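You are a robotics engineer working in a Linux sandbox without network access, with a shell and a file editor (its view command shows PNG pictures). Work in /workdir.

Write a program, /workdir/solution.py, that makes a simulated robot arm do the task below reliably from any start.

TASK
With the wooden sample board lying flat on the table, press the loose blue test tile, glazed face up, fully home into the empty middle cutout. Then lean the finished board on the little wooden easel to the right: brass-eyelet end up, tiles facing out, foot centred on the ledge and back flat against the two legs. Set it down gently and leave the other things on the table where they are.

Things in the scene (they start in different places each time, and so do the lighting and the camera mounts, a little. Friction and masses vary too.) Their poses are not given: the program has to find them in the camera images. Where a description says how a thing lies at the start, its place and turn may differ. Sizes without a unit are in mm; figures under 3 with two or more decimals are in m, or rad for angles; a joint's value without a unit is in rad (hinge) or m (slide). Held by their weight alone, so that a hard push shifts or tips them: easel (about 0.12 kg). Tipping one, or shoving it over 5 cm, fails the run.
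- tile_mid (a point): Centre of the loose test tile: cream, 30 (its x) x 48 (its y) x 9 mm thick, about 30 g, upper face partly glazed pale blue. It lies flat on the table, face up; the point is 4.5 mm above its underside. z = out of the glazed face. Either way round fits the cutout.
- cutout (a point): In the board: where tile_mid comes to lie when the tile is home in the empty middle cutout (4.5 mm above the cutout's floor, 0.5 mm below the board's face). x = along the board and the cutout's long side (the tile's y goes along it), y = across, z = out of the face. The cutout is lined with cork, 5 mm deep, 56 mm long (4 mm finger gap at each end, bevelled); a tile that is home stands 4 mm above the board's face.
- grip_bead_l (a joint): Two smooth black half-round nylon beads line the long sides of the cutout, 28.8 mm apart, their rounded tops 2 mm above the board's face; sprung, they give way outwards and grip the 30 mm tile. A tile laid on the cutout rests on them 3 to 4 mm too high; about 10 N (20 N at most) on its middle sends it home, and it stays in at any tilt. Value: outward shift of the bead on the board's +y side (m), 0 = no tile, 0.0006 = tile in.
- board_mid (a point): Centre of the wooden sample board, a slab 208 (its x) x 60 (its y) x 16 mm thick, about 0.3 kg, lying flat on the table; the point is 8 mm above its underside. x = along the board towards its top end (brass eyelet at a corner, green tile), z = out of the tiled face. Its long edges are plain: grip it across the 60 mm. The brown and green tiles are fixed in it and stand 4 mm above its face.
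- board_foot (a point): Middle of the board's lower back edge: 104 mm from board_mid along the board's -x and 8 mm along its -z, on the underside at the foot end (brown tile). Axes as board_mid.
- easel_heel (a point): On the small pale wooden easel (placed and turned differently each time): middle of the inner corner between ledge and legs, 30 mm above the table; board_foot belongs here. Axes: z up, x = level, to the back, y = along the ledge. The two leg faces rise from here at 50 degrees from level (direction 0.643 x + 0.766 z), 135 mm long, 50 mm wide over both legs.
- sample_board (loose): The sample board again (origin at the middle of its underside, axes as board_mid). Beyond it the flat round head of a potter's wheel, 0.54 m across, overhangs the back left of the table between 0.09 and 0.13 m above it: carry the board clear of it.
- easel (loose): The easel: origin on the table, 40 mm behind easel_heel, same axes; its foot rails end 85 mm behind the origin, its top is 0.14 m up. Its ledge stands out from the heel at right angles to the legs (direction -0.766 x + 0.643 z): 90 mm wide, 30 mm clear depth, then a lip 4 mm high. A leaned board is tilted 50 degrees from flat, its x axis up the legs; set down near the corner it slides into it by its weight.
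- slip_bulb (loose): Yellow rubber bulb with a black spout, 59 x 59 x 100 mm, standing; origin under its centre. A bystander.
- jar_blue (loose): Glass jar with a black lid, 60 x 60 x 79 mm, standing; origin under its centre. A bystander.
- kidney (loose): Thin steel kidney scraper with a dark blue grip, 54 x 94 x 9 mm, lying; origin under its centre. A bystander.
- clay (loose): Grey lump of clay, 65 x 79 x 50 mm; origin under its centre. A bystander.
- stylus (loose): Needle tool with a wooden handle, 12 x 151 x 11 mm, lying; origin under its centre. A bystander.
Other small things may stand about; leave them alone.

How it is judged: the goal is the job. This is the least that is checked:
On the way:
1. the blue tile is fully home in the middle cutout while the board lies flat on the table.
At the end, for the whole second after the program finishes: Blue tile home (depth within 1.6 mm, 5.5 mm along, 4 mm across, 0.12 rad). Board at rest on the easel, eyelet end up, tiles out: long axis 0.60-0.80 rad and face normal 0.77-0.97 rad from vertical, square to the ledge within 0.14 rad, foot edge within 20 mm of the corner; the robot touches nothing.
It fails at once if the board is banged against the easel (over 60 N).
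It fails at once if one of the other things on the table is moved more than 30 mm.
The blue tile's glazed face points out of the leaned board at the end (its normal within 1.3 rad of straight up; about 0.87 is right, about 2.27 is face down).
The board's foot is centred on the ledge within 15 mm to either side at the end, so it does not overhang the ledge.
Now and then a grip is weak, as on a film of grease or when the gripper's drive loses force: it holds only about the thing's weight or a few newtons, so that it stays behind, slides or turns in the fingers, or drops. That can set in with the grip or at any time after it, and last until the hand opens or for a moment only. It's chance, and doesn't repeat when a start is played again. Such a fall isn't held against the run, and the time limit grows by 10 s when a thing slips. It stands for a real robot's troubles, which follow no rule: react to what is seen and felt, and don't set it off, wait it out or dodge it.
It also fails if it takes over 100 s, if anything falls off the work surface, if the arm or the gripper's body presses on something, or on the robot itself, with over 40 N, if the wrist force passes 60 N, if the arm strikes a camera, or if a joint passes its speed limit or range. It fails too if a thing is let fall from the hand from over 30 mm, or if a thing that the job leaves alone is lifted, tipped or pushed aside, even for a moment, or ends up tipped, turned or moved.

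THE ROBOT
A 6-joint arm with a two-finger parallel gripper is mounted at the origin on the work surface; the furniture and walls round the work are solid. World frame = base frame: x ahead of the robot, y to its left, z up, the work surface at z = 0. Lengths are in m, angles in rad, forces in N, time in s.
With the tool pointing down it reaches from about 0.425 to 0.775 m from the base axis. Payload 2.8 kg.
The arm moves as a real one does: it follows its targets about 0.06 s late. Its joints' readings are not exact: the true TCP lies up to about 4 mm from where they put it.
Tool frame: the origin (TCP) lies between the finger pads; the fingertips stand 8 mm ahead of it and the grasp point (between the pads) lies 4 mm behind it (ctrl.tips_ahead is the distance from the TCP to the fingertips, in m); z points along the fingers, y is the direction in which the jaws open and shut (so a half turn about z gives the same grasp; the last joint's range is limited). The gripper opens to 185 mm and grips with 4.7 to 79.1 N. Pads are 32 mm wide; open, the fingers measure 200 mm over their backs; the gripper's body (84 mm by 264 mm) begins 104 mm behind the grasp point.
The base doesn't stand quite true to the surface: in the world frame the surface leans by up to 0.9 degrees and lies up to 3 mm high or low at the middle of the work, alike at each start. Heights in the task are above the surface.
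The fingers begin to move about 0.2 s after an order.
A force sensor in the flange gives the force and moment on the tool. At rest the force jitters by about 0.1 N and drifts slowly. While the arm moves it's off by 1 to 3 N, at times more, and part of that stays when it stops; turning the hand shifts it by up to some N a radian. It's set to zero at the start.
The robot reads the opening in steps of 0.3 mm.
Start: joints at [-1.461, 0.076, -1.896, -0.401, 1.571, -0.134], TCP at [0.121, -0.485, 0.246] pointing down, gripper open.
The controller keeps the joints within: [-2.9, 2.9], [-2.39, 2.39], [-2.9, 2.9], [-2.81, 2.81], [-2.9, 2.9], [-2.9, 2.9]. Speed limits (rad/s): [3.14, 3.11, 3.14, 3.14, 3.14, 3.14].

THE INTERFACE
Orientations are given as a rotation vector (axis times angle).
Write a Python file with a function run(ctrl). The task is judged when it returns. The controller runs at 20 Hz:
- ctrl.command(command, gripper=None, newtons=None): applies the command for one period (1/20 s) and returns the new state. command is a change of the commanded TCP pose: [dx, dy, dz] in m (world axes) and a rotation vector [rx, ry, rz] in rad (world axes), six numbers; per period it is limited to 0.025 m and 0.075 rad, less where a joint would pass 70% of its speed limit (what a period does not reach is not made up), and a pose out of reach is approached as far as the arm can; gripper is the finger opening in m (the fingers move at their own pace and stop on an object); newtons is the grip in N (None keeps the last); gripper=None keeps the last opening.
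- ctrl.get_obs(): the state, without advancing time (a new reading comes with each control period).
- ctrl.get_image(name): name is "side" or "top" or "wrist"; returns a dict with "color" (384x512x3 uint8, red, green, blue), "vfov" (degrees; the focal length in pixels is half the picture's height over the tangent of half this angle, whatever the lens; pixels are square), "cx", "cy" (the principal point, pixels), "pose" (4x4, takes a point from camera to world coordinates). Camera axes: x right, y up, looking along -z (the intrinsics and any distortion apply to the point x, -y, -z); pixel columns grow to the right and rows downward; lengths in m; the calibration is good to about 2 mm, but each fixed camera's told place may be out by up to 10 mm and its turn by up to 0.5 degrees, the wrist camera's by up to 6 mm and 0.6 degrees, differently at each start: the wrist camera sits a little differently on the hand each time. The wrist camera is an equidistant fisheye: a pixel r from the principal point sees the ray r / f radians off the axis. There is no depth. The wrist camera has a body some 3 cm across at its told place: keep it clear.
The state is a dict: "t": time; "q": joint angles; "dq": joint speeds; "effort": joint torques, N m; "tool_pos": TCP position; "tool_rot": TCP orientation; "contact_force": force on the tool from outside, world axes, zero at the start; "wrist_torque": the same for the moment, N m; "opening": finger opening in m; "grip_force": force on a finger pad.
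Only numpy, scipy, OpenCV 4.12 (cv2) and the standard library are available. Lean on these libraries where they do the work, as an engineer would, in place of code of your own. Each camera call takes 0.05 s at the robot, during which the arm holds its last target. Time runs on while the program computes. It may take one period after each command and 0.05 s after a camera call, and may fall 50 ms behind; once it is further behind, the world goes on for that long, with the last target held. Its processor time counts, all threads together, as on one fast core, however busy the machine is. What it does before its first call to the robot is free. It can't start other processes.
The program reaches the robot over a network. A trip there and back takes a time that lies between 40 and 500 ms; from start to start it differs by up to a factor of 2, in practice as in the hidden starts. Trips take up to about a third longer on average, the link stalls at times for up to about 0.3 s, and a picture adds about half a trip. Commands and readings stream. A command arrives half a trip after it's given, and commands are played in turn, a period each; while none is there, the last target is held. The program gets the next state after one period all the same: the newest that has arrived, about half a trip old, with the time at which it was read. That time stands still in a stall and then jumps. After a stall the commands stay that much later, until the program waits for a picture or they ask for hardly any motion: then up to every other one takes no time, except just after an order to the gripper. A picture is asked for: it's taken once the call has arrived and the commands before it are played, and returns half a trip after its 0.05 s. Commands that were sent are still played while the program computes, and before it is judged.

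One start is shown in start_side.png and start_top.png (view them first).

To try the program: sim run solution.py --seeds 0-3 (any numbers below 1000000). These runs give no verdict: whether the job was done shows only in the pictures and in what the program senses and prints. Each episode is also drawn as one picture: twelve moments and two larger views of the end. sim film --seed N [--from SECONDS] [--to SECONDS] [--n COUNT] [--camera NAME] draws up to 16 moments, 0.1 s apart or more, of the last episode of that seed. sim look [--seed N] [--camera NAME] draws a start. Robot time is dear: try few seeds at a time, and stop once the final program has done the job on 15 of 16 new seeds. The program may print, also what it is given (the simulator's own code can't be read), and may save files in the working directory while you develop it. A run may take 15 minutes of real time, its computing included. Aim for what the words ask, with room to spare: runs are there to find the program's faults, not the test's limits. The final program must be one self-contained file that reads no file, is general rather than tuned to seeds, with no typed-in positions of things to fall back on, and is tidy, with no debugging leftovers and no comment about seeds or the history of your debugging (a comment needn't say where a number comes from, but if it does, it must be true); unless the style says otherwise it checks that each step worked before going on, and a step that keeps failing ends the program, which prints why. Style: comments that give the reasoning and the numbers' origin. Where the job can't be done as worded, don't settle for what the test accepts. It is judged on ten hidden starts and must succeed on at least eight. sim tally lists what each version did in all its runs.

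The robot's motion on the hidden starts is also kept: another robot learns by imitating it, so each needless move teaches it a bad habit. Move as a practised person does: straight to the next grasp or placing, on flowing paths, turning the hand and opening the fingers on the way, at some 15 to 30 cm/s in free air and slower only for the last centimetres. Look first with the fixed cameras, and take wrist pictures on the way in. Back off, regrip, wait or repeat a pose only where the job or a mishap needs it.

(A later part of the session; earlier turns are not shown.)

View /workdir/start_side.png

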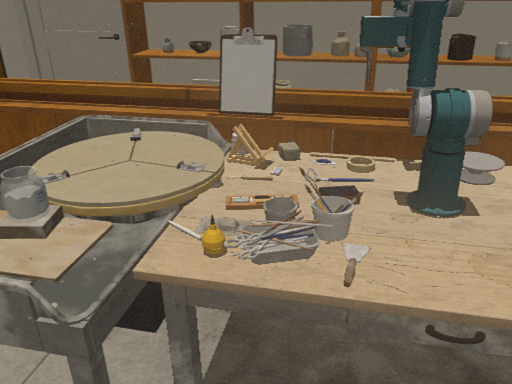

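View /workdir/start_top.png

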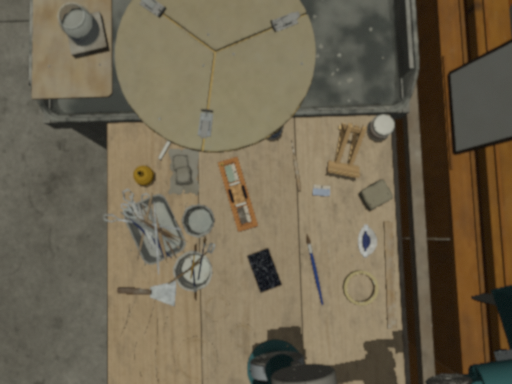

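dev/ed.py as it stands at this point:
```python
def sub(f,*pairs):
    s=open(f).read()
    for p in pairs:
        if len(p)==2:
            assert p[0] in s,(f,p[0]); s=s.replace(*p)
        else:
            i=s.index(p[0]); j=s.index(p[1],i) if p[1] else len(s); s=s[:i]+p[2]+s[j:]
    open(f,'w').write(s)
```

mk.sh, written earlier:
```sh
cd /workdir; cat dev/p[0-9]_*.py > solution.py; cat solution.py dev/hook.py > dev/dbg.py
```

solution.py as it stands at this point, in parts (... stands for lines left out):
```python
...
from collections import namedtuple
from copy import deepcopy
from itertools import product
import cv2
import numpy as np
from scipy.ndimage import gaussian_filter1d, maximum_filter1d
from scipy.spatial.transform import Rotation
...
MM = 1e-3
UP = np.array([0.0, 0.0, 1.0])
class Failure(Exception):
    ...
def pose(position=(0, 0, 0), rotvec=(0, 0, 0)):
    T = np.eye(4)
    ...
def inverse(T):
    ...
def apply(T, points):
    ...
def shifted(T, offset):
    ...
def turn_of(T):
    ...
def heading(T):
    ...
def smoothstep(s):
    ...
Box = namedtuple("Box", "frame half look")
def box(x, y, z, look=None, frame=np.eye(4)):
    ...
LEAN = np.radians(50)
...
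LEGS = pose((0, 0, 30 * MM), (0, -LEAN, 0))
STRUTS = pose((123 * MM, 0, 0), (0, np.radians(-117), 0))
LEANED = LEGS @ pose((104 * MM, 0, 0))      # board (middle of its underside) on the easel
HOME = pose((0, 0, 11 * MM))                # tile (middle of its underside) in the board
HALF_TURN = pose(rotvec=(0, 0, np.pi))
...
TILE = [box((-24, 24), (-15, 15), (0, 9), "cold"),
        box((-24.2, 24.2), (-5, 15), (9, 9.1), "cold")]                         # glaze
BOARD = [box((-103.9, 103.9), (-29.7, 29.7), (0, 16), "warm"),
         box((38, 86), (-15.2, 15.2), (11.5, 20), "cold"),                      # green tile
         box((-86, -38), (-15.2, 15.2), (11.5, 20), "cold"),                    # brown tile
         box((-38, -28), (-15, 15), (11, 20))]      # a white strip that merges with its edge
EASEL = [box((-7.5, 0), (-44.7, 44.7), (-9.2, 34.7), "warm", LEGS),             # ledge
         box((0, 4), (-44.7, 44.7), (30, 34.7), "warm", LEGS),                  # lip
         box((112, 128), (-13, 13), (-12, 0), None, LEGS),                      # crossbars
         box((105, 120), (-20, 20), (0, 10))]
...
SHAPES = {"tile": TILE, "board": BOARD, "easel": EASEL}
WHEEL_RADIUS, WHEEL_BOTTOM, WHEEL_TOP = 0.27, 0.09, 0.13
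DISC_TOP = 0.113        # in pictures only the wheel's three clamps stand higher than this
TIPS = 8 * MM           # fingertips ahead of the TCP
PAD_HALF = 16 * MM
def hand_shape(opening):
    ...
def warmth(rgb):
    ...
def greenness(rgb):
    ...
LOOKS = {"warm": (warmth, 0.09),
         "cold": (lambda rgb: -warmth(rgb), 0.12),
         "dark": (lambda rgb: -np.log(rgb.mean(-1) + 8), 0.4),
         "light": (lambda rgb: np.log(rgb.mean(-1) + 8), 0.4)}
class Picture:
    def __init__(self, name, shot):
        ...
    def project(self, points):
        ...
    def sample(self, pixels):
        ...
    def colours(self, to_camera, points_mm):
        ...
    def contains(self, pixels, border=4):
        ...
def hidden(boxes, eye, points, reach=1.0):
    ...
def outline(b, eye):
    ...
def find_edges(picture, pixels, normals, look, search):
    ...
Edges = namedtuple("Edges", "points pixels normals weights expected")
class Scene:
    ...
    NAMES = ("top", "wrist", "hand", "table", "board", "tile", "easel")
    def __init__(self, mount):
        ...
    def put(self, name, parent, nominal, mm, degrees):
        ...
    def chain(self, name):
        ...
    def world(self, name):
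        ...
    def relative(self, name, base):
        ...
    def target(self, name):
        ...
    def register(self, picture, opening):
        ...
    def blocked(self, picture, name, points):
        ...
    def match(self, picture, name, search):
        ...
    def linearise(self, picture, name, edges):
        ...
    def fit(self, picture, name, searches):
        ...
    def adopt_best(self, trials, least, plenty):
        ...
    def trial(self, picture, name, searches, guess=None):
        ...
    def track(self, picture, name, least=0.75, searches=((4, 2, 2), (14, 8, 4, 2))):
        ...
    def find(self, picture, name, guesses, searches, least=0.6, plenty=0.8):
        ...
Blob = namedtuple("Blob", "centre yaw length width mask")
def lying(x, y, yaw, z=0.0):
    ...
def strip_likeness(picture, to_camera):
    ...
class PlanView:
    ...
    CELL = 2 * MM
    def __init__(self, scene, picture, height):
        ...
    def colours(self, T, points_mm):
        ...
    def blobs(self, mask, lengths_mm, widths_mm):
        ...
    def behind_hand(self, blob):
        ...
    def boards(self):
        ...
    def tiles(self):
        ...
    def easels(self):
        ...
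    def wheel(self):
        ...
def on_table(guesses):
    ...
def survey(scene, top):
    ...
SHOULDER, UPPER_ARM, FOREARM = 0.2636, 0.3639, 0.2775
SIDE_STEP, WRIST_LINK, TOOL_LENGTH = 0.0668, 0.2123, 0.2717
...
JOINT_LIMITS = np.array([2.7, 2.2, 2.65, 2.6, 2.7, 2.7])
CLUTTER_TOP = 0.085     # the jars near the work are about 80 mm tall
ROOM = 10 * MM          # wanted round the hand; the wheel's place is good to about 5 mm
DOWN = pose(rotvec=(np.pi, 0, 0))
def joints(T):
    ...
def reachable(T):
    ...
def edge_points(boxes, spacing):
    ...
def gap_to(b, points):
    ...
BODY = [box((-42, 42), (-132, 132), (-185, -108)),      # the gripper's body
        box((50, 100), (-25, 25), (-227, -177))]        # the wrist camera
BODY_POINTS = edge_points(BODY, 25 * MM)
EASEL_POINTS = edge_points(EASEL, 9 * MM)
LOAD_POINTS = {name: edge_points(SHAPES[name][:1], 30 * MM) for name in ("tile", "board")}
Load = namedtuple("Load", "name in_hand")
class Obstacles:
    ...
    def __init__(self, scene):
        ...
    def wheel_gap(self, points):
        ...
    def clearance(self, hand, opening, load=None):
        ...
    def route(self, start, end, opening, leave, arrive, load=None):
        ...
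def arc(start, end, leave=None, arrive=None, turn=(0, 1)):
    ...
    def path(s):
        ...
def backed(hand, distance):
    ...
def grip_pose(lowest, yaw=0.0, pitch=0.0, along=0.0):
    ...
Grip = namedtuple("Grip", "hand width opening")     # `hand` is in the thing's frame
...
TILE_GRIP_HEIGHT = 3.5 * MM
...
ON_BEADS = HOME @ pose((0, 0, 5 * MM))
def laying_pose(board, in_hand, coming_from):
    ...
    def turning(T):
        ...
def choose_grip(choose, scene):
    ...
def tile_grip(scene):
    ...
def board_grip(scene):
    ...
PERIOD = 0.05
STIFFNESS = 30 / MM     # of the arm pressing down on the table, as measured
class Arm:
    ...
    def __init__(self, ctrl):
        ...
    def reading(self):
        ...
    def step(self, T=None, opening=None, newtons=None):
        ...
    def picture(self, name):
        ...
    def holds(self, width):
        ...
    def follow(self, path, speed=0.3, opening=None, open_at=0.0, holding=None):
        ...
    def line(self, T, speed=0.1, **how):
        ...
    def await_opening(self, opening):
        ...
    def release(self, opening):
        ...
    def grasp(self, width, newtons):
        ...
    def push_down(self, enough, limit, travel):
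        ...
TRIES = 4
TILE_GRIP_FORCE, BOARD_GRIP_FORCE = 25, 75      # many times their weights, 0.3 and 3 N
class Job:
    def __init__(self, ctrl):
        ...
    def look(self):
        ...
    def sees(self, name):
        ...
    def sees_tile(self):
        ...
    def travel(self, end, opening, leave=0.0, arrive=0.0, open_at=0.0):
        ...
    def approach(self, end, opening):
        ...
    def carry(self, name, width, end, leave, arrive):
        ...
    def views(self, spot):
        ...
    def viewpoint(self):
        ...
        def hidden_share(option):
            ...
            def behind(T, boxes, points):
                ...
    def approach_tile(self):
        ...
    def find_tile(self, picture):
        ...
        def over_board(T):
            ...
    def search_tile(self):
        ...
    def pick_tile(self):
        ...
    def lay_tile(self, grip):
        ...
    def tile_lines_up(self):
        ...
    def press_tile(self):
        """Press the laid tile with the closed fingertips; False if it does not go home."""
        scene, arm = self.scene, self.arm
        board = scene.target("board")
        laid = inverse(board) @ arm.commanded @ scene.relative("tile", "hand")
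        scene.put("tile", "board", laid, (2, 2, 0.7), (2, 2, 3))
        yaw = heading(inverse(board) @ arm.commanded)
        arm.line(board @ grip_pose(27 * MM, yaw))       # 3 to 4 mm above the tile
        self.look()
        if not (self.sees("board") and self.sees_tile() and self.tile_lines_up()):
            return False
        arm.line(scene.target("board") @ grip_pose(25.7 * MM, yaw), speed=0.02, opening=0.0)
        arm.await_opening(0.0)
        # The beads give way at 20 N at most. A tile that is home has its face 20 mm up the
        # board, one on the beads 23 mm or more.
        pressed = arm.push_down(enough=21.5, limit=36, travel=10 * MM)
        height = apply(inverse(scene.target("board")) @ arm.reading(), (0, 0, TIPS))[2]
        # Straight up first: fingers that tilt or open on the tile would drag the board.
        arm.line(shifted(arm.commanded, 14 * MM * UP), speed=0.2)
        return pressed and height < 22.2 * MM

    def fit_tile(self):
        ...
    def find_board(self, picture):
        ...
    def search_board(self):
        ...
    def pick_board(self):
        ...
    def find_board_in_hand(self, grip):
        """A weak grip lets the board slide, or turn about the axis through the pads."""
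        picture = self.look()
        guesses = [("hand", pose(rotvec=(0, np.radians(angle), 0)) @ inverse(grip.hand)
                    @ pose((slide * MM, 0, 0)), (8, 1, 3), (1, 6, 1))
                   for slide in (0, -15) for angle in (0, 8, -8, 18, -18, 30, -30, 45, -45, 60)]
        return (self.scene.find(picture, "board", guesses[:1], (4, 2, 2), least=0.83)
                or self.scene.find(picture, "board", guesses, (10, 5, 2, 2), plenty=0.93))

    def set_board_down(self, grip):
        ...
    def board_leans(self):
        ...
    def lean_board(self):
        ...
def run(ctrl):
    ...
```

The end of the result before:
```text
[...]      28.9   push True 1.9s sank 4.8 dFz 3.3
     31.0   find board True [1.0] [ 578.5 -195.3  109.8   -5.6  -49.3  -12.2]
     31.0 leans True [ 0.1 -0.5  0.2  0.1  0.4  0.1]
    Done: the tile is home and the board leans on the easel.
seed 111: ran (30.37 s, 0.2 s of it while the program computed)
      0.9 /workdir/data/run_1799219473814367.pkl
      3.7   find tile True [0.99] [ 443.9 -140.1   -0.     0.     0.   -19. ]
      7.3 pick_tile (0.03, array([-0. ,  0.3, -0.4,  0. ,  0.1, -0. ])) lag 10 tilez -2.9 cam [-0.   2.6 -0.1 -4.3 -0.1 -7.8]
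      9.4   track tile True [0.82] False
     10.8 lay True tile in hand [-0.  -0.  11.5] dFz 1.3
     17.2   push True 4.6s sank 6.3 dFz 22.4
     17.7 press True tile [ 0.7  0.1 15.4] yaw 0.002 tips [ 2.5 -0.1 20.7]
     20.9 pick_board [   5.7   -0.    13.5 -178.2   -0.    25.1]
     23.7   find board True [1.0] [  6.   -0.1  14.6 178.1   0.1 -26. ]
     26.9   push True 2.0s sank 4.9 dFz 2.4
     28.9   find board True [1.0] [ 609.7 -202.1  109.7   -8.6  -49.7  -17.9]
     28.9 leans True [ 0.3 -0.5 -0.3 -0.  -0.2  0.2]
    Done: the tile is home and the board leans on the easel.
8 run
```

```bash
cd /workdir; python3 - <<'E'
import sys; sys.path.insert(0,'dev')
from ed import sub
sub('dev/p7_job.py',("least=0.83","least=0.9"),("22.2 * MM","22.5 * MM"),("board, one on the beads 23 mm or more.","board, one on the beads 23 mm or more; under load the arm reads about 1 mm high."))
E
sh dev/mk.sh; python3 -m pyflakes solution.py; awk 'length>100{print FILENAME": "FNR}' solution.py; wc -l solution.py; sed -n '60,118p;500,$p' solution.py | cut -c1-110 | head -330
```

```bash
cd /workdir; cat dev/p7_job.py
```

```text
1170 solution.py
    s = np.clip(s, 0, 1)
    return s * s * (3 - 2 * s)


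# ---------------------------------------------------------------- shapes
# Main sizes are from the task. Details it does not give (glaze, fixed tiles, the
# easel's timbers) were measured in wrist pictures.

# `look` says how a box differs from what surrounds it; None: it only hides things.
Box = namedtuple("Box", "frame half look")


def box(x, y, z, look=None, frame=np.eye(4)):
    limits = np.sort(np.array([x, y, z], float)) * MM
    return Box(frame @ pose(limits.mean(1)), np.diff(limits).ravel() / 2, look)


LEAN = np.radians(50)
# The easel's frame is on the table below the heel. LEGS: origin at the heel, x up the
# legs, z out of their faces, so it has the axes of a leaned board.
LEGS = pose((0, 0, 30 * MM), (0, -LEAN, 0))
STRUTS = pose((123 * MM, 0, 0), (0, np.radians(-117), 0))
LEANED = LEGS @ pose((104 * MM, 0, 0))      # board (middle of its underside) on the easel
HOME = pose((0, 0, 11 * MM))                # tile (middle of its underside) in the board
HALF_TURN = pose(rotvec=(0, 0, np.pi))

# Rounded edges make the wooden parts look about 0.3 mm smaller than they are.
TILE = [box((-24, 24), (-15, 15), (0, 9), "cold"),
        box((-24.2, 24.2), (-5, 15), (9, 9.1), "cold")]                         # glaze
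BOARD = [box((-103.9, 103.9), (-29.7, 29.7), (0, 16), "warm"),
         box((38, 86), (-15.2, 15.2), (11.5, 20), "cold"),                      # green tile
         box((-86, -38), (-15.2, 15.2), (11.5, 20), "cold"),                    # brown tile
         box((-38, -28), (-15, 15), (11, 20))]      # a white strip that merges with its edge
EASEL = [box((-7.5, 0), (-44.7, 44.7), (-9.2, 34.7), "warm", LEGS),             # ledge
         box((0, 4), (-44.7, 44.7), (30, 34.7), "warm", LEGS),                  # lip
         box((112, 128), (-13, 13), (-12, 0), None, LEGS),                      # crossbars
         box((105, 120), (-20, 20), (0, 10))]
for _side in (-1, 1):
    _across = (13.3 * _side, 24.7 * _side)
    EASEL += [box((0, 135), _across, (-13, 0), "warm", LEGS),                   # leg
              box((-15, 125), _across, (0, 14), "warm"),                        # foot rail
              box((0, 115), _across, (-5.3, 5.3), "warm", STRUTS)]              # back strut
SHAPES = {"tile": TILE, "board": BOARD, "easel": EASEL}

WHEEL_RADIUS, WHEEL_BOTTOM, WHEEL_TOP = 0.27, 0.09, 0.13
DISC_TOP = 0.113        # in pictures only the wheel's three clamps stand higher than this
TIPS = 8 * MM           # fingertips ahead of the TCP
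PAD_HALF = 16 * MM


def hand_shape(opening):
    """What the wrist camera sees of the gripper: its underside, pads, fingers and slides."""
    gap = opening / 2 / MM
    boxes = [box((-200, 29), (-132, 132), (-185, -130))]
    for side in (-1, 1):
        boxes += [box((-15, 15), (side * (gap - 0.15), side * (gap + 2.65)), (-59.5, 6), "dark"),
                  box((-16, 16), (side * (gap + 3), side * (gap + 8)), (-108, 8)),
                  box((-17, 17), (side * (gap + 3), side * (gap + 45)), (-108, -98))]
    return boxes
        # The visible rim is halfway through the heights that the task gives.
        grid = np.dstack([x, y, np.full_like(x, (WHEEL_BOTTOM + WHEEL_TOP) / 2)])
        rgb = self.picture.sample(self.picture.project(apply(self.to_camera, grid)))
        edges = sum(np.hypot(*np.gradient(cv2.GaussianBlur(channel, (0, 0), 1)))
                    for channel in (warmth(rgb), 2 * greenness(rgb)))
        radius = round(WHEEL_RADIUS / (4 * MM))
        ring = cv2.circle(np.zeros((2 * radius + 3,) * 2, np.float32), (radius + 1,) * 2,
                          radius, 1, 2)
        votes = cv2.filter2D(np.minimum(edges, 0.03), -1, ring, borderType=cv2.BORDER_CONSTANT)
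        votes -= cv2.GaussianBlur(votes, (0, 0), 6)     # clutter votes broadly, a rim sharply
        return grid[np.unravel_index(votes.argmax(), votes.shape)][:2]


def on_table(guesses):
    """Guesses for `Scene.find` of a thing that stands or lies square on the table."""
    return (("table", T, (15, 15, 0), (0, 0, 10)) for T in guesses)


def survey(scene, top):
    """Find everything in the top camera's picture."""
    scene.register(top, None)
    view = PlanView(scene, top, 12 * MM)
    scene.wheel = view.wheel()
    for name, guesses in (("board", view.boards), ("easel", view.easels), ("tile", view.tiles)):
        if not scene.find(top, name, on_table(guesses()), (2, 2) if name == "tile" else (4, 2)):
            raise Failure(f"the top camera does not show the {name}")


# ---------------------------------------------------------------- planning

# Link lengths, fitted to the arm's own joint and TCP readings.
SHOULDER, UPPER_ARM, FOREARM = 0.2636, 0.3639, 0.2775
SIDE_STEP, WRIST_LINK, TOOL_LENGTH = 0.0668, 0.2123, 0.2717
# The wrist link meets the forearm at about q4 = -2.8, which rules out pointing the hand
# square at the leaned board. All limits leave 0.2 rad or so to spare.
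JOINT_LIMITS = np.array([2.7, 2.2, 2.65, 2.6, 2.7, 2.7])
CLUTTER_TOP = 0.085     # the jars near the work are about 80 mm tall
ROOM = 10 * MM          # wanted round the hand; the wheel's place is good to about 5 mm
DOWN = pose(rotvec=(np.pi, 0, 0))


def joints(T):
    """Joint angles for a tool pose, elbow up as at the start."""
    axis = T[:3, 2]
    wrist = T[:3, 3] - TOOL_LENGTH * axis
    q1 = np.arctan2(wrist[1], wrist[0]) - np.arcsin(min(SIDE_STEP / np.hypot(*wrist[:2]), 1))
    ahead, left = np.array([[np.cos(q1), np.sin(q1), 0], [-np.sin(q1), np.cos(q1), 0]])
    pitch = np.arctan2(-axis[2], axis @ ahead)
    link = np.sin(pitch) * ahead + np.cos(pitch) * UP
    reach = wrist - WRIST_LINK * link - SHOULDER * UP
    x, z = reach @ ahead, reach[2]
    bend = np.arccos(np.clip((x * x + z * z - UPPER_ARM ** 2 - FOREARM ** 2)
                             / (2 * UPPER_ARM * FOREARM), -1, 1))
    q2 = np.arctan2(x, z) - np.arctan2(FOREARM * np.sin(bend), UPPER_ARM + FOREARM * np.cos(bend))
    return np.array([q1, q2, -bend, pitch - q2 - bend, np.pi / 2 + np.arcsin(axis @ left),
                     np.arctan2(-link @ T[:3, 1], link @ T[:3, 0])])


def reachable(T):
    return bool(np.all(np.abs(joints(T)) < JOINT_LIMITS))


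def edge_points(boxes, spacing):
    points = []
    for b, axis, si, sj in product(boxes, range(3), (-1, 1), (-1, 1)):
        along = np.linspace(-1, 1, 2 + int(2 * b.half[axis] / spacing))
        unit = np.roll([(a, si, sj) for a in along], axis, axis=1)
        points.append(apply(b.frame, unit * b.half))
    return np.unique(np.vstack(points).round(5), axis=0)


def gap_to(b, points):
    """Distance from a box to the nearest of some points; negative if one is inside."""
    beyond = np.abs(apply(inverse(b.frame), points)) - b.half
    worst = np.maximum(np.maximum(beyond[:, 0], beyond[:, 1]), beyond[:, 2]).min()
    return worst if worst < 0 else np.sqrt((np.maximum(beyond, 0) ** 2 @ np.ones(3)).min())


BODY = [box((-42, 42), (-132, 132), (-185, -108)),      # the gripper's body
        box((50, 100), (-25, 25), (-227, -177))]        # the wrist camera
BODY_POINTS = edge_points(BODY, 25 * MM)
EASEL_POINTS = edge_points(EASEL, 9 * MM)
LOAD_POINTS = {name: edge_points(SHAPES[name][:1], 30 * MM) for name in ("tile", "board")}

Load = namedtuple("Load", "name in_hand")


class Obstacles:
    """The easel and the wheel: the two things that stand as high as the gripper's body."""

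    def __init__(self, scene):
        self.to_table = inverse(scene.world("table"))
        self.easel = apply(scene.relative("easel", "table"), EASEL_POINTS)
        self.wheel, self.wheel_top = scene.wheel, scene.wheel_top

    def wheel_gap(self, points):
        out = np.hypot(*(points[:, :2] - self.wheel).T) - WHEEL_RADIUS
        off = np.maximum(points[:, 2] - self.wheel_top, WHEEL_BOTTOM - points[:, 2])
        return np.maximum(out, off).min()

    def clearance(self, hand, opening, load=None):
        hand = self.to_table @ hand
        easel, body = apply(inverse(hand), self.easel), apply(hand, BODY_POINTS)
        back = opening / 2 / MM + 8
        fingers = box((-16, 16), (-back, back), (-108, 8))
        # The fingers are placed by sight, so they may pass 4 mm closer than the body.
        gaps = [gap_to(BODY[0], easel), gap_to(fingers, easel) + 4 * MM,
                self.wheel_gap(body), body[:, 2].min() - CLUTTER_TOP]
        if load:
            T = hand @ load.in_hand
            gaps += [gap_to(SHAPES[load.name][0], apply(inverse(T), self.easel)),
                     self.wheel_gap(apply(T, LOAD_POINTS[load.name]))]
        return min(gaps)

    def route(self, start, end, opening, leave, arrive, load=None):
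        """The shortest clear arc between two poses, which rises by at least the lifts given."""
        ends = [min(self.clearance(T, opening, load) - MM, ROOM) for T in (start, end)]
        shares = np.array([8, 4, 12, 2, 14, 6, 10, 1, 15, 3, 13, 5, 11, 7, 9]) / 16
        wanted = np.interp(shares, (0.15, 0.4, 0.6, 0.85), (ends[0], ROOM, ROOM, ends[1]))
        inward = -(start[:3, 3] + end[:3, 3]) * (1, 1, 0)       # away from wheel and easel
        inward /= np.linalg.norm(inward)
        lifts = (0, 0.04, 0.09, 0.16, 0.25)
        detours = sorted(product(lifts, lifts, (0, 0.025, 0.06, 0.1)), key=sum)
        turns = ((0.1, 0.9), (0.4, 0.95), (0.05, 0.6))          # all the way, late, early
        best, least_short = None, 4 * MM
        for (first, second, bow), turn in product(detours, turns):
            path = arc(start, end, (leave + first) * UP + 0.6 * bow * inward,
                       (arrive + second) * UP + bow * inward, turn)
            short = 0.0
            for T, gap in zip(map(path, shares), wanted):
                short = max(short, gap - self.clearance(T, opening, load) if reachable(T) else 1)
                if short >= least_short:
                    break
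            if short == 0:
                return path
            if short < least_short:
                best, least_short = path, short
        if best is None:
            raise Failure("no path clears the easel and the wheel")
        return best


def arc(start, end, leave=None, arrive=None, turn=(0, 1)):
    """A Bezier path as a function of 0..1; the hand turns within the `turn` part of it."""
    a, d = start[:3, 3], end[:3, 3]
    b = a + ((d - a) / 3 if leave is None else leave)
    c = d + ((a - d) / 3 if arrive is None else arrive)
    rotvec = turn_of(end @ inverse(start))

    def path(s):
        share = s if turn == (0, 1) else smoothstep((s - turn[0]) / (turn[1] - turn[0]))
        T = pose(rotvec=share * rotvec) @ start
        T[:3, 3] = (1 - s) ** 3 * a + 3 * s * (1 - s) * ((1 - s) * b + s * c) + s ** 3 * d
        return T
    return path


def backed(hand, distance):
    """The hand drawn back along its fingers."""
    return hand @ pose((0, 0, -distance))


def grip_pose(lowest, yaw=0.0, pitch=0.0, along=0.0):
    """The hand in a thing's frame, with its lowest fingertip corner at height `lowest`.

    With a positive pitch the gripper's body leans towards the camera's side.
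    """
    height = lowest + PAD_HALF * abs(np.sin(pitch))
    return backed(lying(0, 0, yaw) @ pose((along, 0, height), (0, pitch, 0)) @ DOWN, TIPS)


Grip = namedtuple("Grip", "hand width opening")     # `hand` is in the thing's frame

# A tile that rests on the beads stands 7 to 8 mm above the board's face and they stand
# 2 mm above it, so the fingers can take its upper 5.5 mm.
TILE_GRIP_HEIGHT = 3.5 * MM
# It is let go about 1.5 mm above them, so that the fingertips do not rub on the beads.
ON_BEADS = HOME @ pose((0, 0, 5 * MM))


def laying_pose(board, in_hand, coming_from):
    """The hand that lays a held tile on the beads, whichever way round needs least turning."""
    def turning(T):
        q6 = joints(T)[5]       # it is about zero again for the grip on the board
        return abs(q6 - joints(coming_from)[5]) + 1.1 * abs(q6)

    return min((board @ ON_BEADS @ turn @ inverse(in_hand) for turn in (np.eye(4), HALF_TURN)),
               key=turning)


def choose_grip(choose, scene):
    """Keep off the wheel's whole height if that leaves a grip, else off its disc only."""
    try:
        return choose(scene)
    except Failure:
        scene.wheel_top = DISC_TOP
        return choose(scene)


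def tile_grip(scene):
    """The plainest grip that has room both where the tile lies and at the cutout."""
    obstacles = Obstacles(scene)
    tile, board = scene.world("tile"), scene.world("board")
    options = []
    for quarter, pitch, along in product(range(4), (0, 8, -8, 15, -15, 22, -22), (0, 8, -8)):
        width = (30, 48)[quarter % 2] * MM
        # Leaning pads touch with one corner only: that goes lower and nearer the middle.
        hand = grip_pose(TILE_GRIP_HEIGHT - min(abs(pitch) / 10, 1.5) * MM, quarter * np.pi / 2,
                         np.radians(pitch), (along - 0.4 * pitch) * MM)
        turn = abs(heading(inverse(board) @ tile @ hand) + 0.5)     # the arm comes from the right
        cost = 0.4 * turn + 1.5 * (quarter % 2) + abs(pitch) / 6 + abs(along) / 12
        options.append((cost, Grip(hand, width, width + 8 * MM)))
    best, best_room = None, 3 * MM
    for _, grip in sorted(options, key=lambda option: option[0]):
        pick = tile @ grip.hand
        lay = laying_pose(board, inverse(grip.hand), pick)
        if reachable(pick) and reachable(lay):
            # At the cutout the hand's height is known to a millimetre.
            room = min(obstacles.clearance(pick, grip.opening),
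                       obstacles.clearance(lay, grip.opening) + 4 * MM)
            if room > 7 * MM:
                return grip
            if room > best_room:
                best, best_room = grip, room
    if best is None:
        raise Failure("the gripper has no room to take the tile")
    return best


def board_grip(scene):
    """A grip that leans towards the board's top end and so shares out the 50 degrees.

    More lean spares the wrist at the easel but brings the gripper's body nearer to the
    wheel; gripping below the middle wins that room back at the price of some torque.
    """
    obstacles = Obstacles(scene)
    board, leaned = scene.world("board"), scene.world("easel") @ LEANED
    options = sorted(product(range(6, 33, 2), (0, -8, -16, -24, -32, -40, 10)),
                     key=lambda option: abs(option[0] - 19) / 6 + abs(option[1]) / 10)
    for room, (pitch, along) in product((ROOM, ROOM / 2), options):
        # Leaning pads bear mostly on their lower corner, some 4 mm ahead of their middle.
        grip = Grip(grip_pose(2.5 * MM, 0, np.radians(pitch), (along - 4) * MM), 60 * MM, 72 * MM)
        if all(reachable(T) and obstacles.clearance(T, grip.opening) > gap
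               for thing, gap in ((board, room), (leaned, ROOM / 2))
               for T in (thing @ grip.hand, backed(thing @ grip.hand, 0.03))):
            return grip
    raise Failure("no grip on the board reaches both it and the easel")


# ---------------------------------------------------------------- the arm

PERIOD = 0.05
STIFFNESS = 30 / MM     # of the arm pressing down on the table, as measured


class Arm:
    """Smooth moves, gripping and pressing over a link whose readings come late."""

    def __init__(self, ctrl):
        self.ctrl = ctrl
        self.state = ctrl.get_obs()
        self.commanded = self.reading()
        self.lag = 12       # periods from a command to its echo; `picture` measures it
        self.picture_times = []

    def reading(self):
        return pose(self.state["tool_pos"], self.state["tool_rot"])

    def step(self, T=None, opening=None, newtons=None):
        """Command one period; False if no new reading came, as in a stall of the link."""
        T = self.commanded if T is None else T
```

```text
# ---------------------------------------------------------------- the job

TRIES = 4
TILE_GRIP_FORCE, BOARD_GRIP_FORCE = 25, 75      # many times their weights, 0.3 and 3 N


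class Job:
    def __init__(self, ctrl):
        self.arm = Arm(ctrl)
        top = self.arm.picture("top")
        wrist = self.picture = self.arm.picture("wrist")
        self.scene = Scene(mount=inverse(self.arm.reading()) @ wrist.told)
        survey(self.scene, top)
        # The wide-open pads show how the camera really sits on the hand.
        self.scene.register(wrist, self.arm.state["opening"])
        self.scene.track(wrist, "hand")

    def look(self):
        self.picture = self.arm.picture("wrist")
        self.scene.register(self.picture, self.arm.state["opening"])
        return self.picture

    def sees(self, name):
        """Refine the board or the easel from the last picture, or else find it there afresh."""
        if self.scene.track(self.picture, name):
            return True
        view = PlanView(self.scene, self.picture, 12 * MM)
        guesses = view.boards() if name == "board" else view.easels()
        return self.scene.find(self.picture, name, on_table(guesses), (10, 5, 2), least=0.8)

    def sees_tile(self):
        # Fingers and beads hide much of its outline, and glare the edge of its glaze.
        return self.scene.track(self.picture, "tile", least=0.4, searches=[(4, 2, 2)])

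    def travel(self, end, opening, leave=0.0, arrive=0.0, open_at=0.0):
        """Move the empty hand, setting its opening on the way."""
        path = Obstacles(self.scene).route(self.arm.commanded, end, opening, leave, arrive)
        self.arm.follow(path, opening=opening, open_at=open_at)
        self.arm.await_opening(opening)

    def approach(self, end, opening):
        """Travel to just above a grip, in an arc that is the higher the further it goes."""
        way = (end - self.arm.commanded)[:3, 3]
        lift = min(0.5 * np.hypot(*way[:2]), 0.04)
        # From high up it ends steeply, so as to pass over whatever stands next to the thing.
        self.travel(end, opening, leave=max(lift + way[2] / 2, 0), arrive=max(lift, -way[2] / 2))

    def carry(self, name, width, end, leave, arrive):
        load = Load(name, self.scene.relative(name, "hand"))
        path = Obstacles(self.scene).route(self.arm.commanded, end, width, leave, arrive, load)
        return self.arm.follow(path, speed=0.25, holding=width)

    def views(self, spot):
        """After a mishap: a picture from here and then, if need be, from high above a spot."""
        yield self.look()
        for sideways in (0.0, 0.07, -0.07):
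            x, y = np.clip(spot[0], 0.44, 0.52), spot[1] + sideways     # within easy reach
            self.travel(lying(x, y, np.arctan2(y, x), 0.19) @ DOWN, 0.11, leave=0.08, open_at=0.4)
            yield self.look()

    # ------------------------------------------------------------ the tile

    def viewpoint(self):
        """A pose and opening on the way to the tile from which it and the easel are seen."""
        scene = self.scene
        tile, easel = scene.world("tile"), scene.world("easel")
        yaw = heading(self.arm.commanded)
        # A turn to the right would face the camera away from the easel, so that comes later.
        yaw += 0.75 * max(heading(tile @ choose_grip(tile_grip, scene).hand) - yaw, 0)
        corners, timber = apply(tile, 1.3 * LOAD_POINTS["tile"]), apply(easel, EASEL_POINTS[::9])

        def hidden_share(option):
            view, opening = option
            eye = (view @ scene.relative("wrist", "hand"))[:3, 3]

            def behind(T, boxes, points):
                return hidden(boxes, apply(inverse(T), eye), apply(inverse(T), points)).mean()

            hand = hand_shape(opening)
            return (3 * behind(view, hand, corners) + 3 * behind(easel, EASEL, corners)
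                    + max(behind(view, hand, timber), 0.3) + 9 * (not reachable(view)))

        # At this height the fingertips pass 30 mm above the easel.
        offsets = MM * np.array([(-20, -110), (-60, -90), (-70, -50), (0, -60), (-60, -10), (0, 0)])
        views = [lying(*(tile[:2, 3] + offset), yaw, 0.18) @ DOWN for offset in offsets]
        return min(product(views, (0.11, 0.17)), key=hidden_share)

    def approach_tile(self):
        """Take a picture on the way in; with the next one it gives heights by parallax."""
        scene = self.scene
        self.travel(*self.viewpoint())
        picture = self.look()
        scene.track(picture, "hand")
        self.sees("easel")
        scene.track(picture, "board")
        # The top camera cannot always tell which half is glazed, so the tile is found anew.
        expected = scene.relative("tile", "table")
        guesses = [T for T in PlanView(scene, picture, 9 * MM).tiles()
                   if np.linalg.norm((T - expected)[:3, 3]) < 0.03]
        if not scene.find(picture, "tile", on_table([*guesses, expected]), (3, 2, 2)):
            self.search_tile()

    def find_tile(self, picture):
        """Find a lost tile, on the board or on the table."""
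        scene = self.scene
        to_board = scene.relative("table", "board")

        def over_board(T):
            return all(abs((to_board @ T)[:2, 3]) < BOARD[0].half[:2])

        raised = [shifted(to_board @ T, 16 * MM * UP)
                  for T in PlanView(scene, picture, 25 * MM).tiles() if over_board(T)]
        if scene.parent["tile"] == "board":
            raised.append(scene.relative("tile", "board"))
        guesses = [("board", T, (10, 10, 2), (3, 3, 10)) for T in raised]
        guesses += on_table(T for T in PlanView(scene, picture, 9 * MM).tiles()
                            if not over_board(T))
        return scene.find(picture, "tile", guesses, (3, 2, 2), least=0.65)

    def search_tile(self):
        if not any(map(self.find_tile, self.views(self.scene.world("tile")[:3, 3]))):
            raise Failure("the tile is not to be seen lying face up")

    def pick_tile(self):
        """Grip the tile; returns the grip, or None if the fingers have nothing firm."""
        scene, arm = self.scene, self.arm
        grip = choose_grip(tile_grip, scene)
        self.approach(shifted(scene.target("tile") @ grip.hand, 25 * MM * UP), grip.opening)
        self.look()
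        self.sees("easel")
        if not self.sees_tile():
            return None
        goal = scene.target("tile") @ grip.hand
        if scene.parent["tile"] == "board":
            # The fingertips have to stay above the beads and the fixed tiles.
            tips = apply(inverse(scene.target("board")) @ goal,
                         [(x, 0, TIPS) for x in (-PAD_HALF, PAD_HALF)])
            goal = shifted(goal, max(20.3 * MM - tips[:, 2].min(), 0) * UP)
        arm.line(goal)
        return grip if arm.grasp(grip.width, TILE_GRIP_FORCE) else None

    def lay_tile(self, grip):
        """Carry the tile to the cutout and let it go on the beads; False if it is lost."""
        scene, arm = self.scene, self.arm
        scene.put("tile", "hand", inverse(grip.hand), (1.5, 1.5, 0.4), (1, 1, 1.5))
        above = shifted(laying_pose(scene.target("board"), inverse(grip.hand), arm.commanded),
                        12 * MM * UP)
        if not self.carry("tile", grip.width, above, leave=0.05, arrive=0.015):
            return False
        self.look()
        if not self.sees("board"):
            raise Failure("the board is not where it was seen before")
        scene.track(self.picture, "easel")
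        if not (self.sees_tile() and arm.holds(grip.width)):
            return False
        # Tile and cutout are in the same picture, so the camera's errors cancel.
        goal = laying_pose(scene.target("board"), scene.relative("tile", "hand"), arm.commanded)
        arm.line(goal, speed=0.05)
        arm.release(grip.width + 6 * MM)
        return True

    def tile_lines_up(self):
        """Whether the tile lies over the cutout, well within what the beads will guide in."""
        T = self.scene.relative("tile", "board")
        return abs(T[0, 3]) < 3.5 * MM and abs(T[1, 3]) < 2 * MM and abs(T[1, 0]) < 0.08

    def press_tile(self):
        """Press the laid tile with the closed fingertips; False if it does not go home."""
        scene, arm = self.scene, self.arm
        board = scene.target("board")
        laid = inverse(board) @ arm.commanded @ scene.relative("tile", "hand")
        scene.put("tile", "board", laid, (2, 2, 0.7), (2, 2, 3))
        yaw = heading(inverse(board) @ arm.commanded)
        arm.line(board @ grip_pose(27 * MM, yaw))       # 3 to 4 mm above the tile
        self.look()
        if not (self.sees("board") and self.sees_tile() and self.tile_lines_up()):
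            return False
        arm.line(scene.target("board") @ grip_pose(25.7 * MM, yaw), speed=0.02, opening=0.0)
        arm.await_opening(0.0)
        # The beads give way at 20 N at most. A tile that is home has its face 20 mm up the
        # board, one on the beads 23 mm or more; under load the arm reads about 1 mm high.
        pressed = arm.push_down(enough=21.5, limit=36, travel=10 * MM)
        height = apply(inverse(scene.target("board")) @ arm.reading(), (0, 0, TIPS))[2]
        # Straight up first: fingers that tilt or open on the tile would drag the board.
        arm.line(shifted(arm.commanded, 14 * MM * UP), speed=0.2)
        return pressed and height < 22.5 * MM

    def fit_tile(self):
        self.approach_tile()
        for _ in range(TRIES):
            grip = self.pick_tile()
            if grip and self.lay_tile(grip) and self.press_tile():
                return
            print("The tile slipped or is not home; looking for it again.")
            self.arm.release(max(self.arm.state["opening"] + 6 * MM, 38 * MM))
            self.search_tile()
        raise Failure(f"the tile is not home after {TRIES} tries")

    # ------------------------------------------------------------ the board

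    def find_board(self, picture):
        """Find the board afresh: on the easel, flat on the table, or however it fell."""
        scene = self.scene
        leaned = scene.relative("easel", "table") @ LEANED
        if scene.find(picture, "board", [("table", leaned, 3, 2)], (4, 2, 2), least=0.8):
            return True
        flat = list(PlanView(scene, picture, 16 * MM).boards())[:6]
        return (scene.find(picture, "board", on_table(flat), (6, 3, 2), least=0.85, plenty=0.92)
                or scene.find(picture, "board", [("table", T, 12, 10) for T in (leaned, *flat)],
                              (16, 10, 5, 3, 2), least=0.7, plenty=0.92))

    def search_board(self):
        scene = self.scene
        for picture in self.views(self.arm.commanded[:3, 3]):
            if self.find_board(picture):
                # The falling board may have shifted the easel.
                scene.find(picture, "easel", on_table([scene.relative("easel", "table")]),
                           (10, 5, 2), least=0.75)
                return
        raise Failure("the board is not to be seen lying face up")

    def pick_board(self):
        """Grip the board; returns the grip, or None if the fingers have nothing firm."""
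        scene, arm = self.scene, self.arm
        grip = choose_grip(board_grip, scene)
        self.approach(backed(scene.target("board") @ grip.hand, 32 * MM), grip.opening)
        # The wheel may hide half of the board from here.
        if not scene.track(self.look(), "board", least=0.55):
            return None
        arm.line(scene.target("board") @ grip.hand)
        return grip if arm.grasp(grip.width, BOARD_GRIP_FORCE) else None

    def find_board_in_hand(self, grip):
        """A weak grip lets the board slide, or turn about the axis through the pads."""
        picture = self.look()
        guesses = [("hand", pose(rotvec=(0, np.radians(angle), 0)) @ inverse(grip.hand)
                    @ pose((slide * MM, 0, 0)), (8, 1, 3), (1, 6, 1))
                   for slide in (0, -15) for angle in (0, 8, -8, 18, -18, 30, -30, 45, -45, 60)]
        return (self.scene.find(picture, "board", guesses[:1], (4, 2, 2), least=0.9)
                or self.scene.find(picture, "board", guesses, (10, 5, 2, 2), plenty=0.93))

    def set_board_down(self, grip):
        """Carry the board to the easel and stand it in the corner; False if it is lost."""
        scene, arm = self.scene, self.arm
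        taken_from = scene.target("board")
        scene.put("board", "hand", inverse(grip.hand), (3, 1, 2), (1, 3, 1))
        # High enough that a board which has turned in the fingers still clears the easel.
        above = shifted(scene.target("easel") @ LEANED @ grip.hand, 45 * MM * UP)
        if not self.carry("board", grip.width, above, leave=0.06, arrive=0.0):
            return False
        seen = self.find_board_in_hand(grip)
        if not arm.holds(grip.width):
            return False
        if not seen:
            raise Failure("the fingers hold the board, but the picture does not show how")
        goal = scene.target("easel") @ LEANED @ scene.relative("hand", "board")
        if reachable(goal) and Obstacles(scene).clearance(goal, grip.opening) > 0:
            # Straight down into the V of ledge and legs: the light easel bears a vertical
            # load, whereas a level push would shove it before the sensor felt anything.
            path = arc(arm.commanded, shifted(goal, 1.5 * MM * UP), arrive=20 * MM * UP,
                       turn=(0, 0.6))
            held = arm.follow(path, speed=0.08, holding=grip.width)
        else:
            print("The board has turned too far in the fingers; putting it back to regrip.")
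            goal = shifted(taken_from @ scene.relative("hand", "board"), 4 * MM * UP)
            held = self.carry("board", grip.width, goal, leave=0.0, arrive=0.08)
        if not held:
            return False
        # Contact is certain once most of the board's 3 N is carried.
        arm.push_down(enough=1.8, limit=28, travel=7 * MM)
        arm.release(grip.opening)
        arm.line(shifted(backed(arm.commanded, 25 * MM), 20 * MM * UP), speed=0.2)
        return self.find_board(self.look())

    def board_leans(self):
        """Whether the board stands in the easel's corner, well within the task's tolerances."""
        off = inverse(LEANED) @ self.scene.relative("board", "easel")
        foot = apply(off, (-104 * MM, 0, 0)) + (104 * MM, 0, 0)
        return np.abs(foot).max() < 9 * MM and np.abs(turn_of(off)).max() < 0.07

    def lean_board(self):
        scene = self.scene
        seated = scene.relative("tile", "board")
        scene.put("tile", "board", HOME @ lying(seated[0, 3], 0, heading(seated)), 1, 1)
        # Pressing may have slid the board a little.
        scene.put("board", "table", scene.relative("board", "table"), (2, 2, 0), (0, 0, 1))
        for _ in range(TRIES):
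            grip = self.pick_board()
            if not (grip and self.set_board_down(grip)):
                print("The board slipped; looking for it again.")
                self.arm.release(72 * MM)
                self.search_board()
            if self.board_leans():
                break
        else:
            raise Failure(f"the board is not leaning properly after {TRIES} tries")
        if not self.sees_tile():
            raise Failure("the tile is no longer seen in the leaned board")


def run(ctrl):
    try:
        job = Job(ctrl)
        job.fit_tile()
        job.lean_board()
        print("Done: the tile is home and the board leans on the easel.")
    except Failure as reason:
        print(f"Stopped: {reason}.")
```

```bash
cd /workdir; python3 - <<'E'
import sys; sys.path.insert(0,'dev')
from ed import sub
sub('dev/p7_job.py',("Whether the tile lies over the cutout, well within what the beads will guide in.","Whether the tile lies within the cutout's 4 mm end gaps and rests on both beads."),("# Contact is certain once most of the board's 3 N is carried.","# The board is down once the hand is relieved of most of its 3 N."))
sub('dev/p6_arm.py',("# of the arm pressing down on the table, as measured","# the arm pressing on the table measured about 26 N/mm"))
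sub('dev/p5_plan.py',("the jars near the work are about 80 mm tall","the glass jar is 79 mm tall"),("        shares = np.array([8,","        # Checked from coarse to fine, so that a blocked arc is dropped early.\n        shares = np.array([8,"))
E
sh dev/mk.sh; sim run solution.py --seeds 200-207 | grep -v printed
```

```text
seed 200: ran (31.8 s, 0.27 s of it while the program computed)
  peaks (forces smoothed over 0.04 s; joint_speed as a share of its limit): {'wrist_N': 24.94, 'joint_speed': 0.49}
    Done: the tile is home and the board leans on the easel.
seed 201: ran (47.13 s, 0.79 s of it while the program computed)
  peaks (forces smoothed over 0.04 s; joint_speed as a share of its limit): {'wrist_N': 42.28, 'joint_speed': 0.48}
    The tile slipped or is not home; looking for it again.
    The tile slipped or is not home; looking for it again.
    The tile slipped or is not home; looking for it again.
    Done: the tile is home and the board leans on the easel.
seed 202: ran (28.07 s, 0.17 s of it while the program computed)
  peaks (forces smoothed over 0.04 s; joint_speed as a share of its limit): {'wrist_N': 25.84, 'joint_speed': 0.49}
    Done: the tile is home and the board leans on the easel.
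seed 203: ran (31.74 s, 0.26 s of it while the program computed)
  peaks (forces smoothed over 0.04 s; joint_speed as a share of its limit): {'wrist_N': 25.04, 'joint_speed': 0.49}
    Done: the tile is home and the board leans on the easel.
seed 204: ran (43.69 s, 0.4 s of it while the program computed)
  peaks (forces smoothed over 0.04 s; joint_speed as a share of its limit): {'wrist_N': 25.29, 'joint_speed': 0.49}
    The board slipped; looking for it again.
    Done: the tile is home and the board leans on the easel.
seed 205: ran (32.85 s, 0.19 s of it while the program computed)
  peaks (forces smoothed over 0.04 s; joint_speed as a share of its limit): {'wrist_N': 25.92, 'joint_speed': 0.48}
    Done: the tile is home and the board leans on the easel.
seed 206: ran (29.28 s, 0.21 s of it while the program computed)
  peaks (forces smoothed over 0.04 s; joint_speed as a share of its limit): {'wrist_N': 26.01, 'joint_speed': 0.48}
    Done: the tile is home and the board leans on the easel.
seed 207: ran (31.41 s, 0.79 s of it while the program computed)
  peaks (forces smoothed over 0.04 s; joint_speed as a share of its limit): {'wrist_N': 15.02, 'joint_speed': 0.32}
    The tile slipped or is not home; looking for it again.
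    The tile slipped or is not home; looking for it again.
    The tile slipped or is not home; looking for it again.
    The tile slipped or is not home; looking for it again.
    Stopped: the tile is not home after 4 tries.
seed 200 drawn, picture: /workdir/pics/film_38_200.png
seed 201 drawn, picture: /workdir/pics/film_38_201.png
seed 202 drawn, picture: /workdir/pics/film_38_202.png
seed 203 drawn, picture: /workdir/pics/film_38_203.png
seed 204 drawn, picture: /workdir/pics/film_38_204.png
seed 205 drawn, picture: /workdir/pics/film_38_205.png
seed 206 drawn, picture: /workdir/pics/film_38_206.png
seed 207 drawn, picture: /workdir/pics/film_38_207.png
8 run
```

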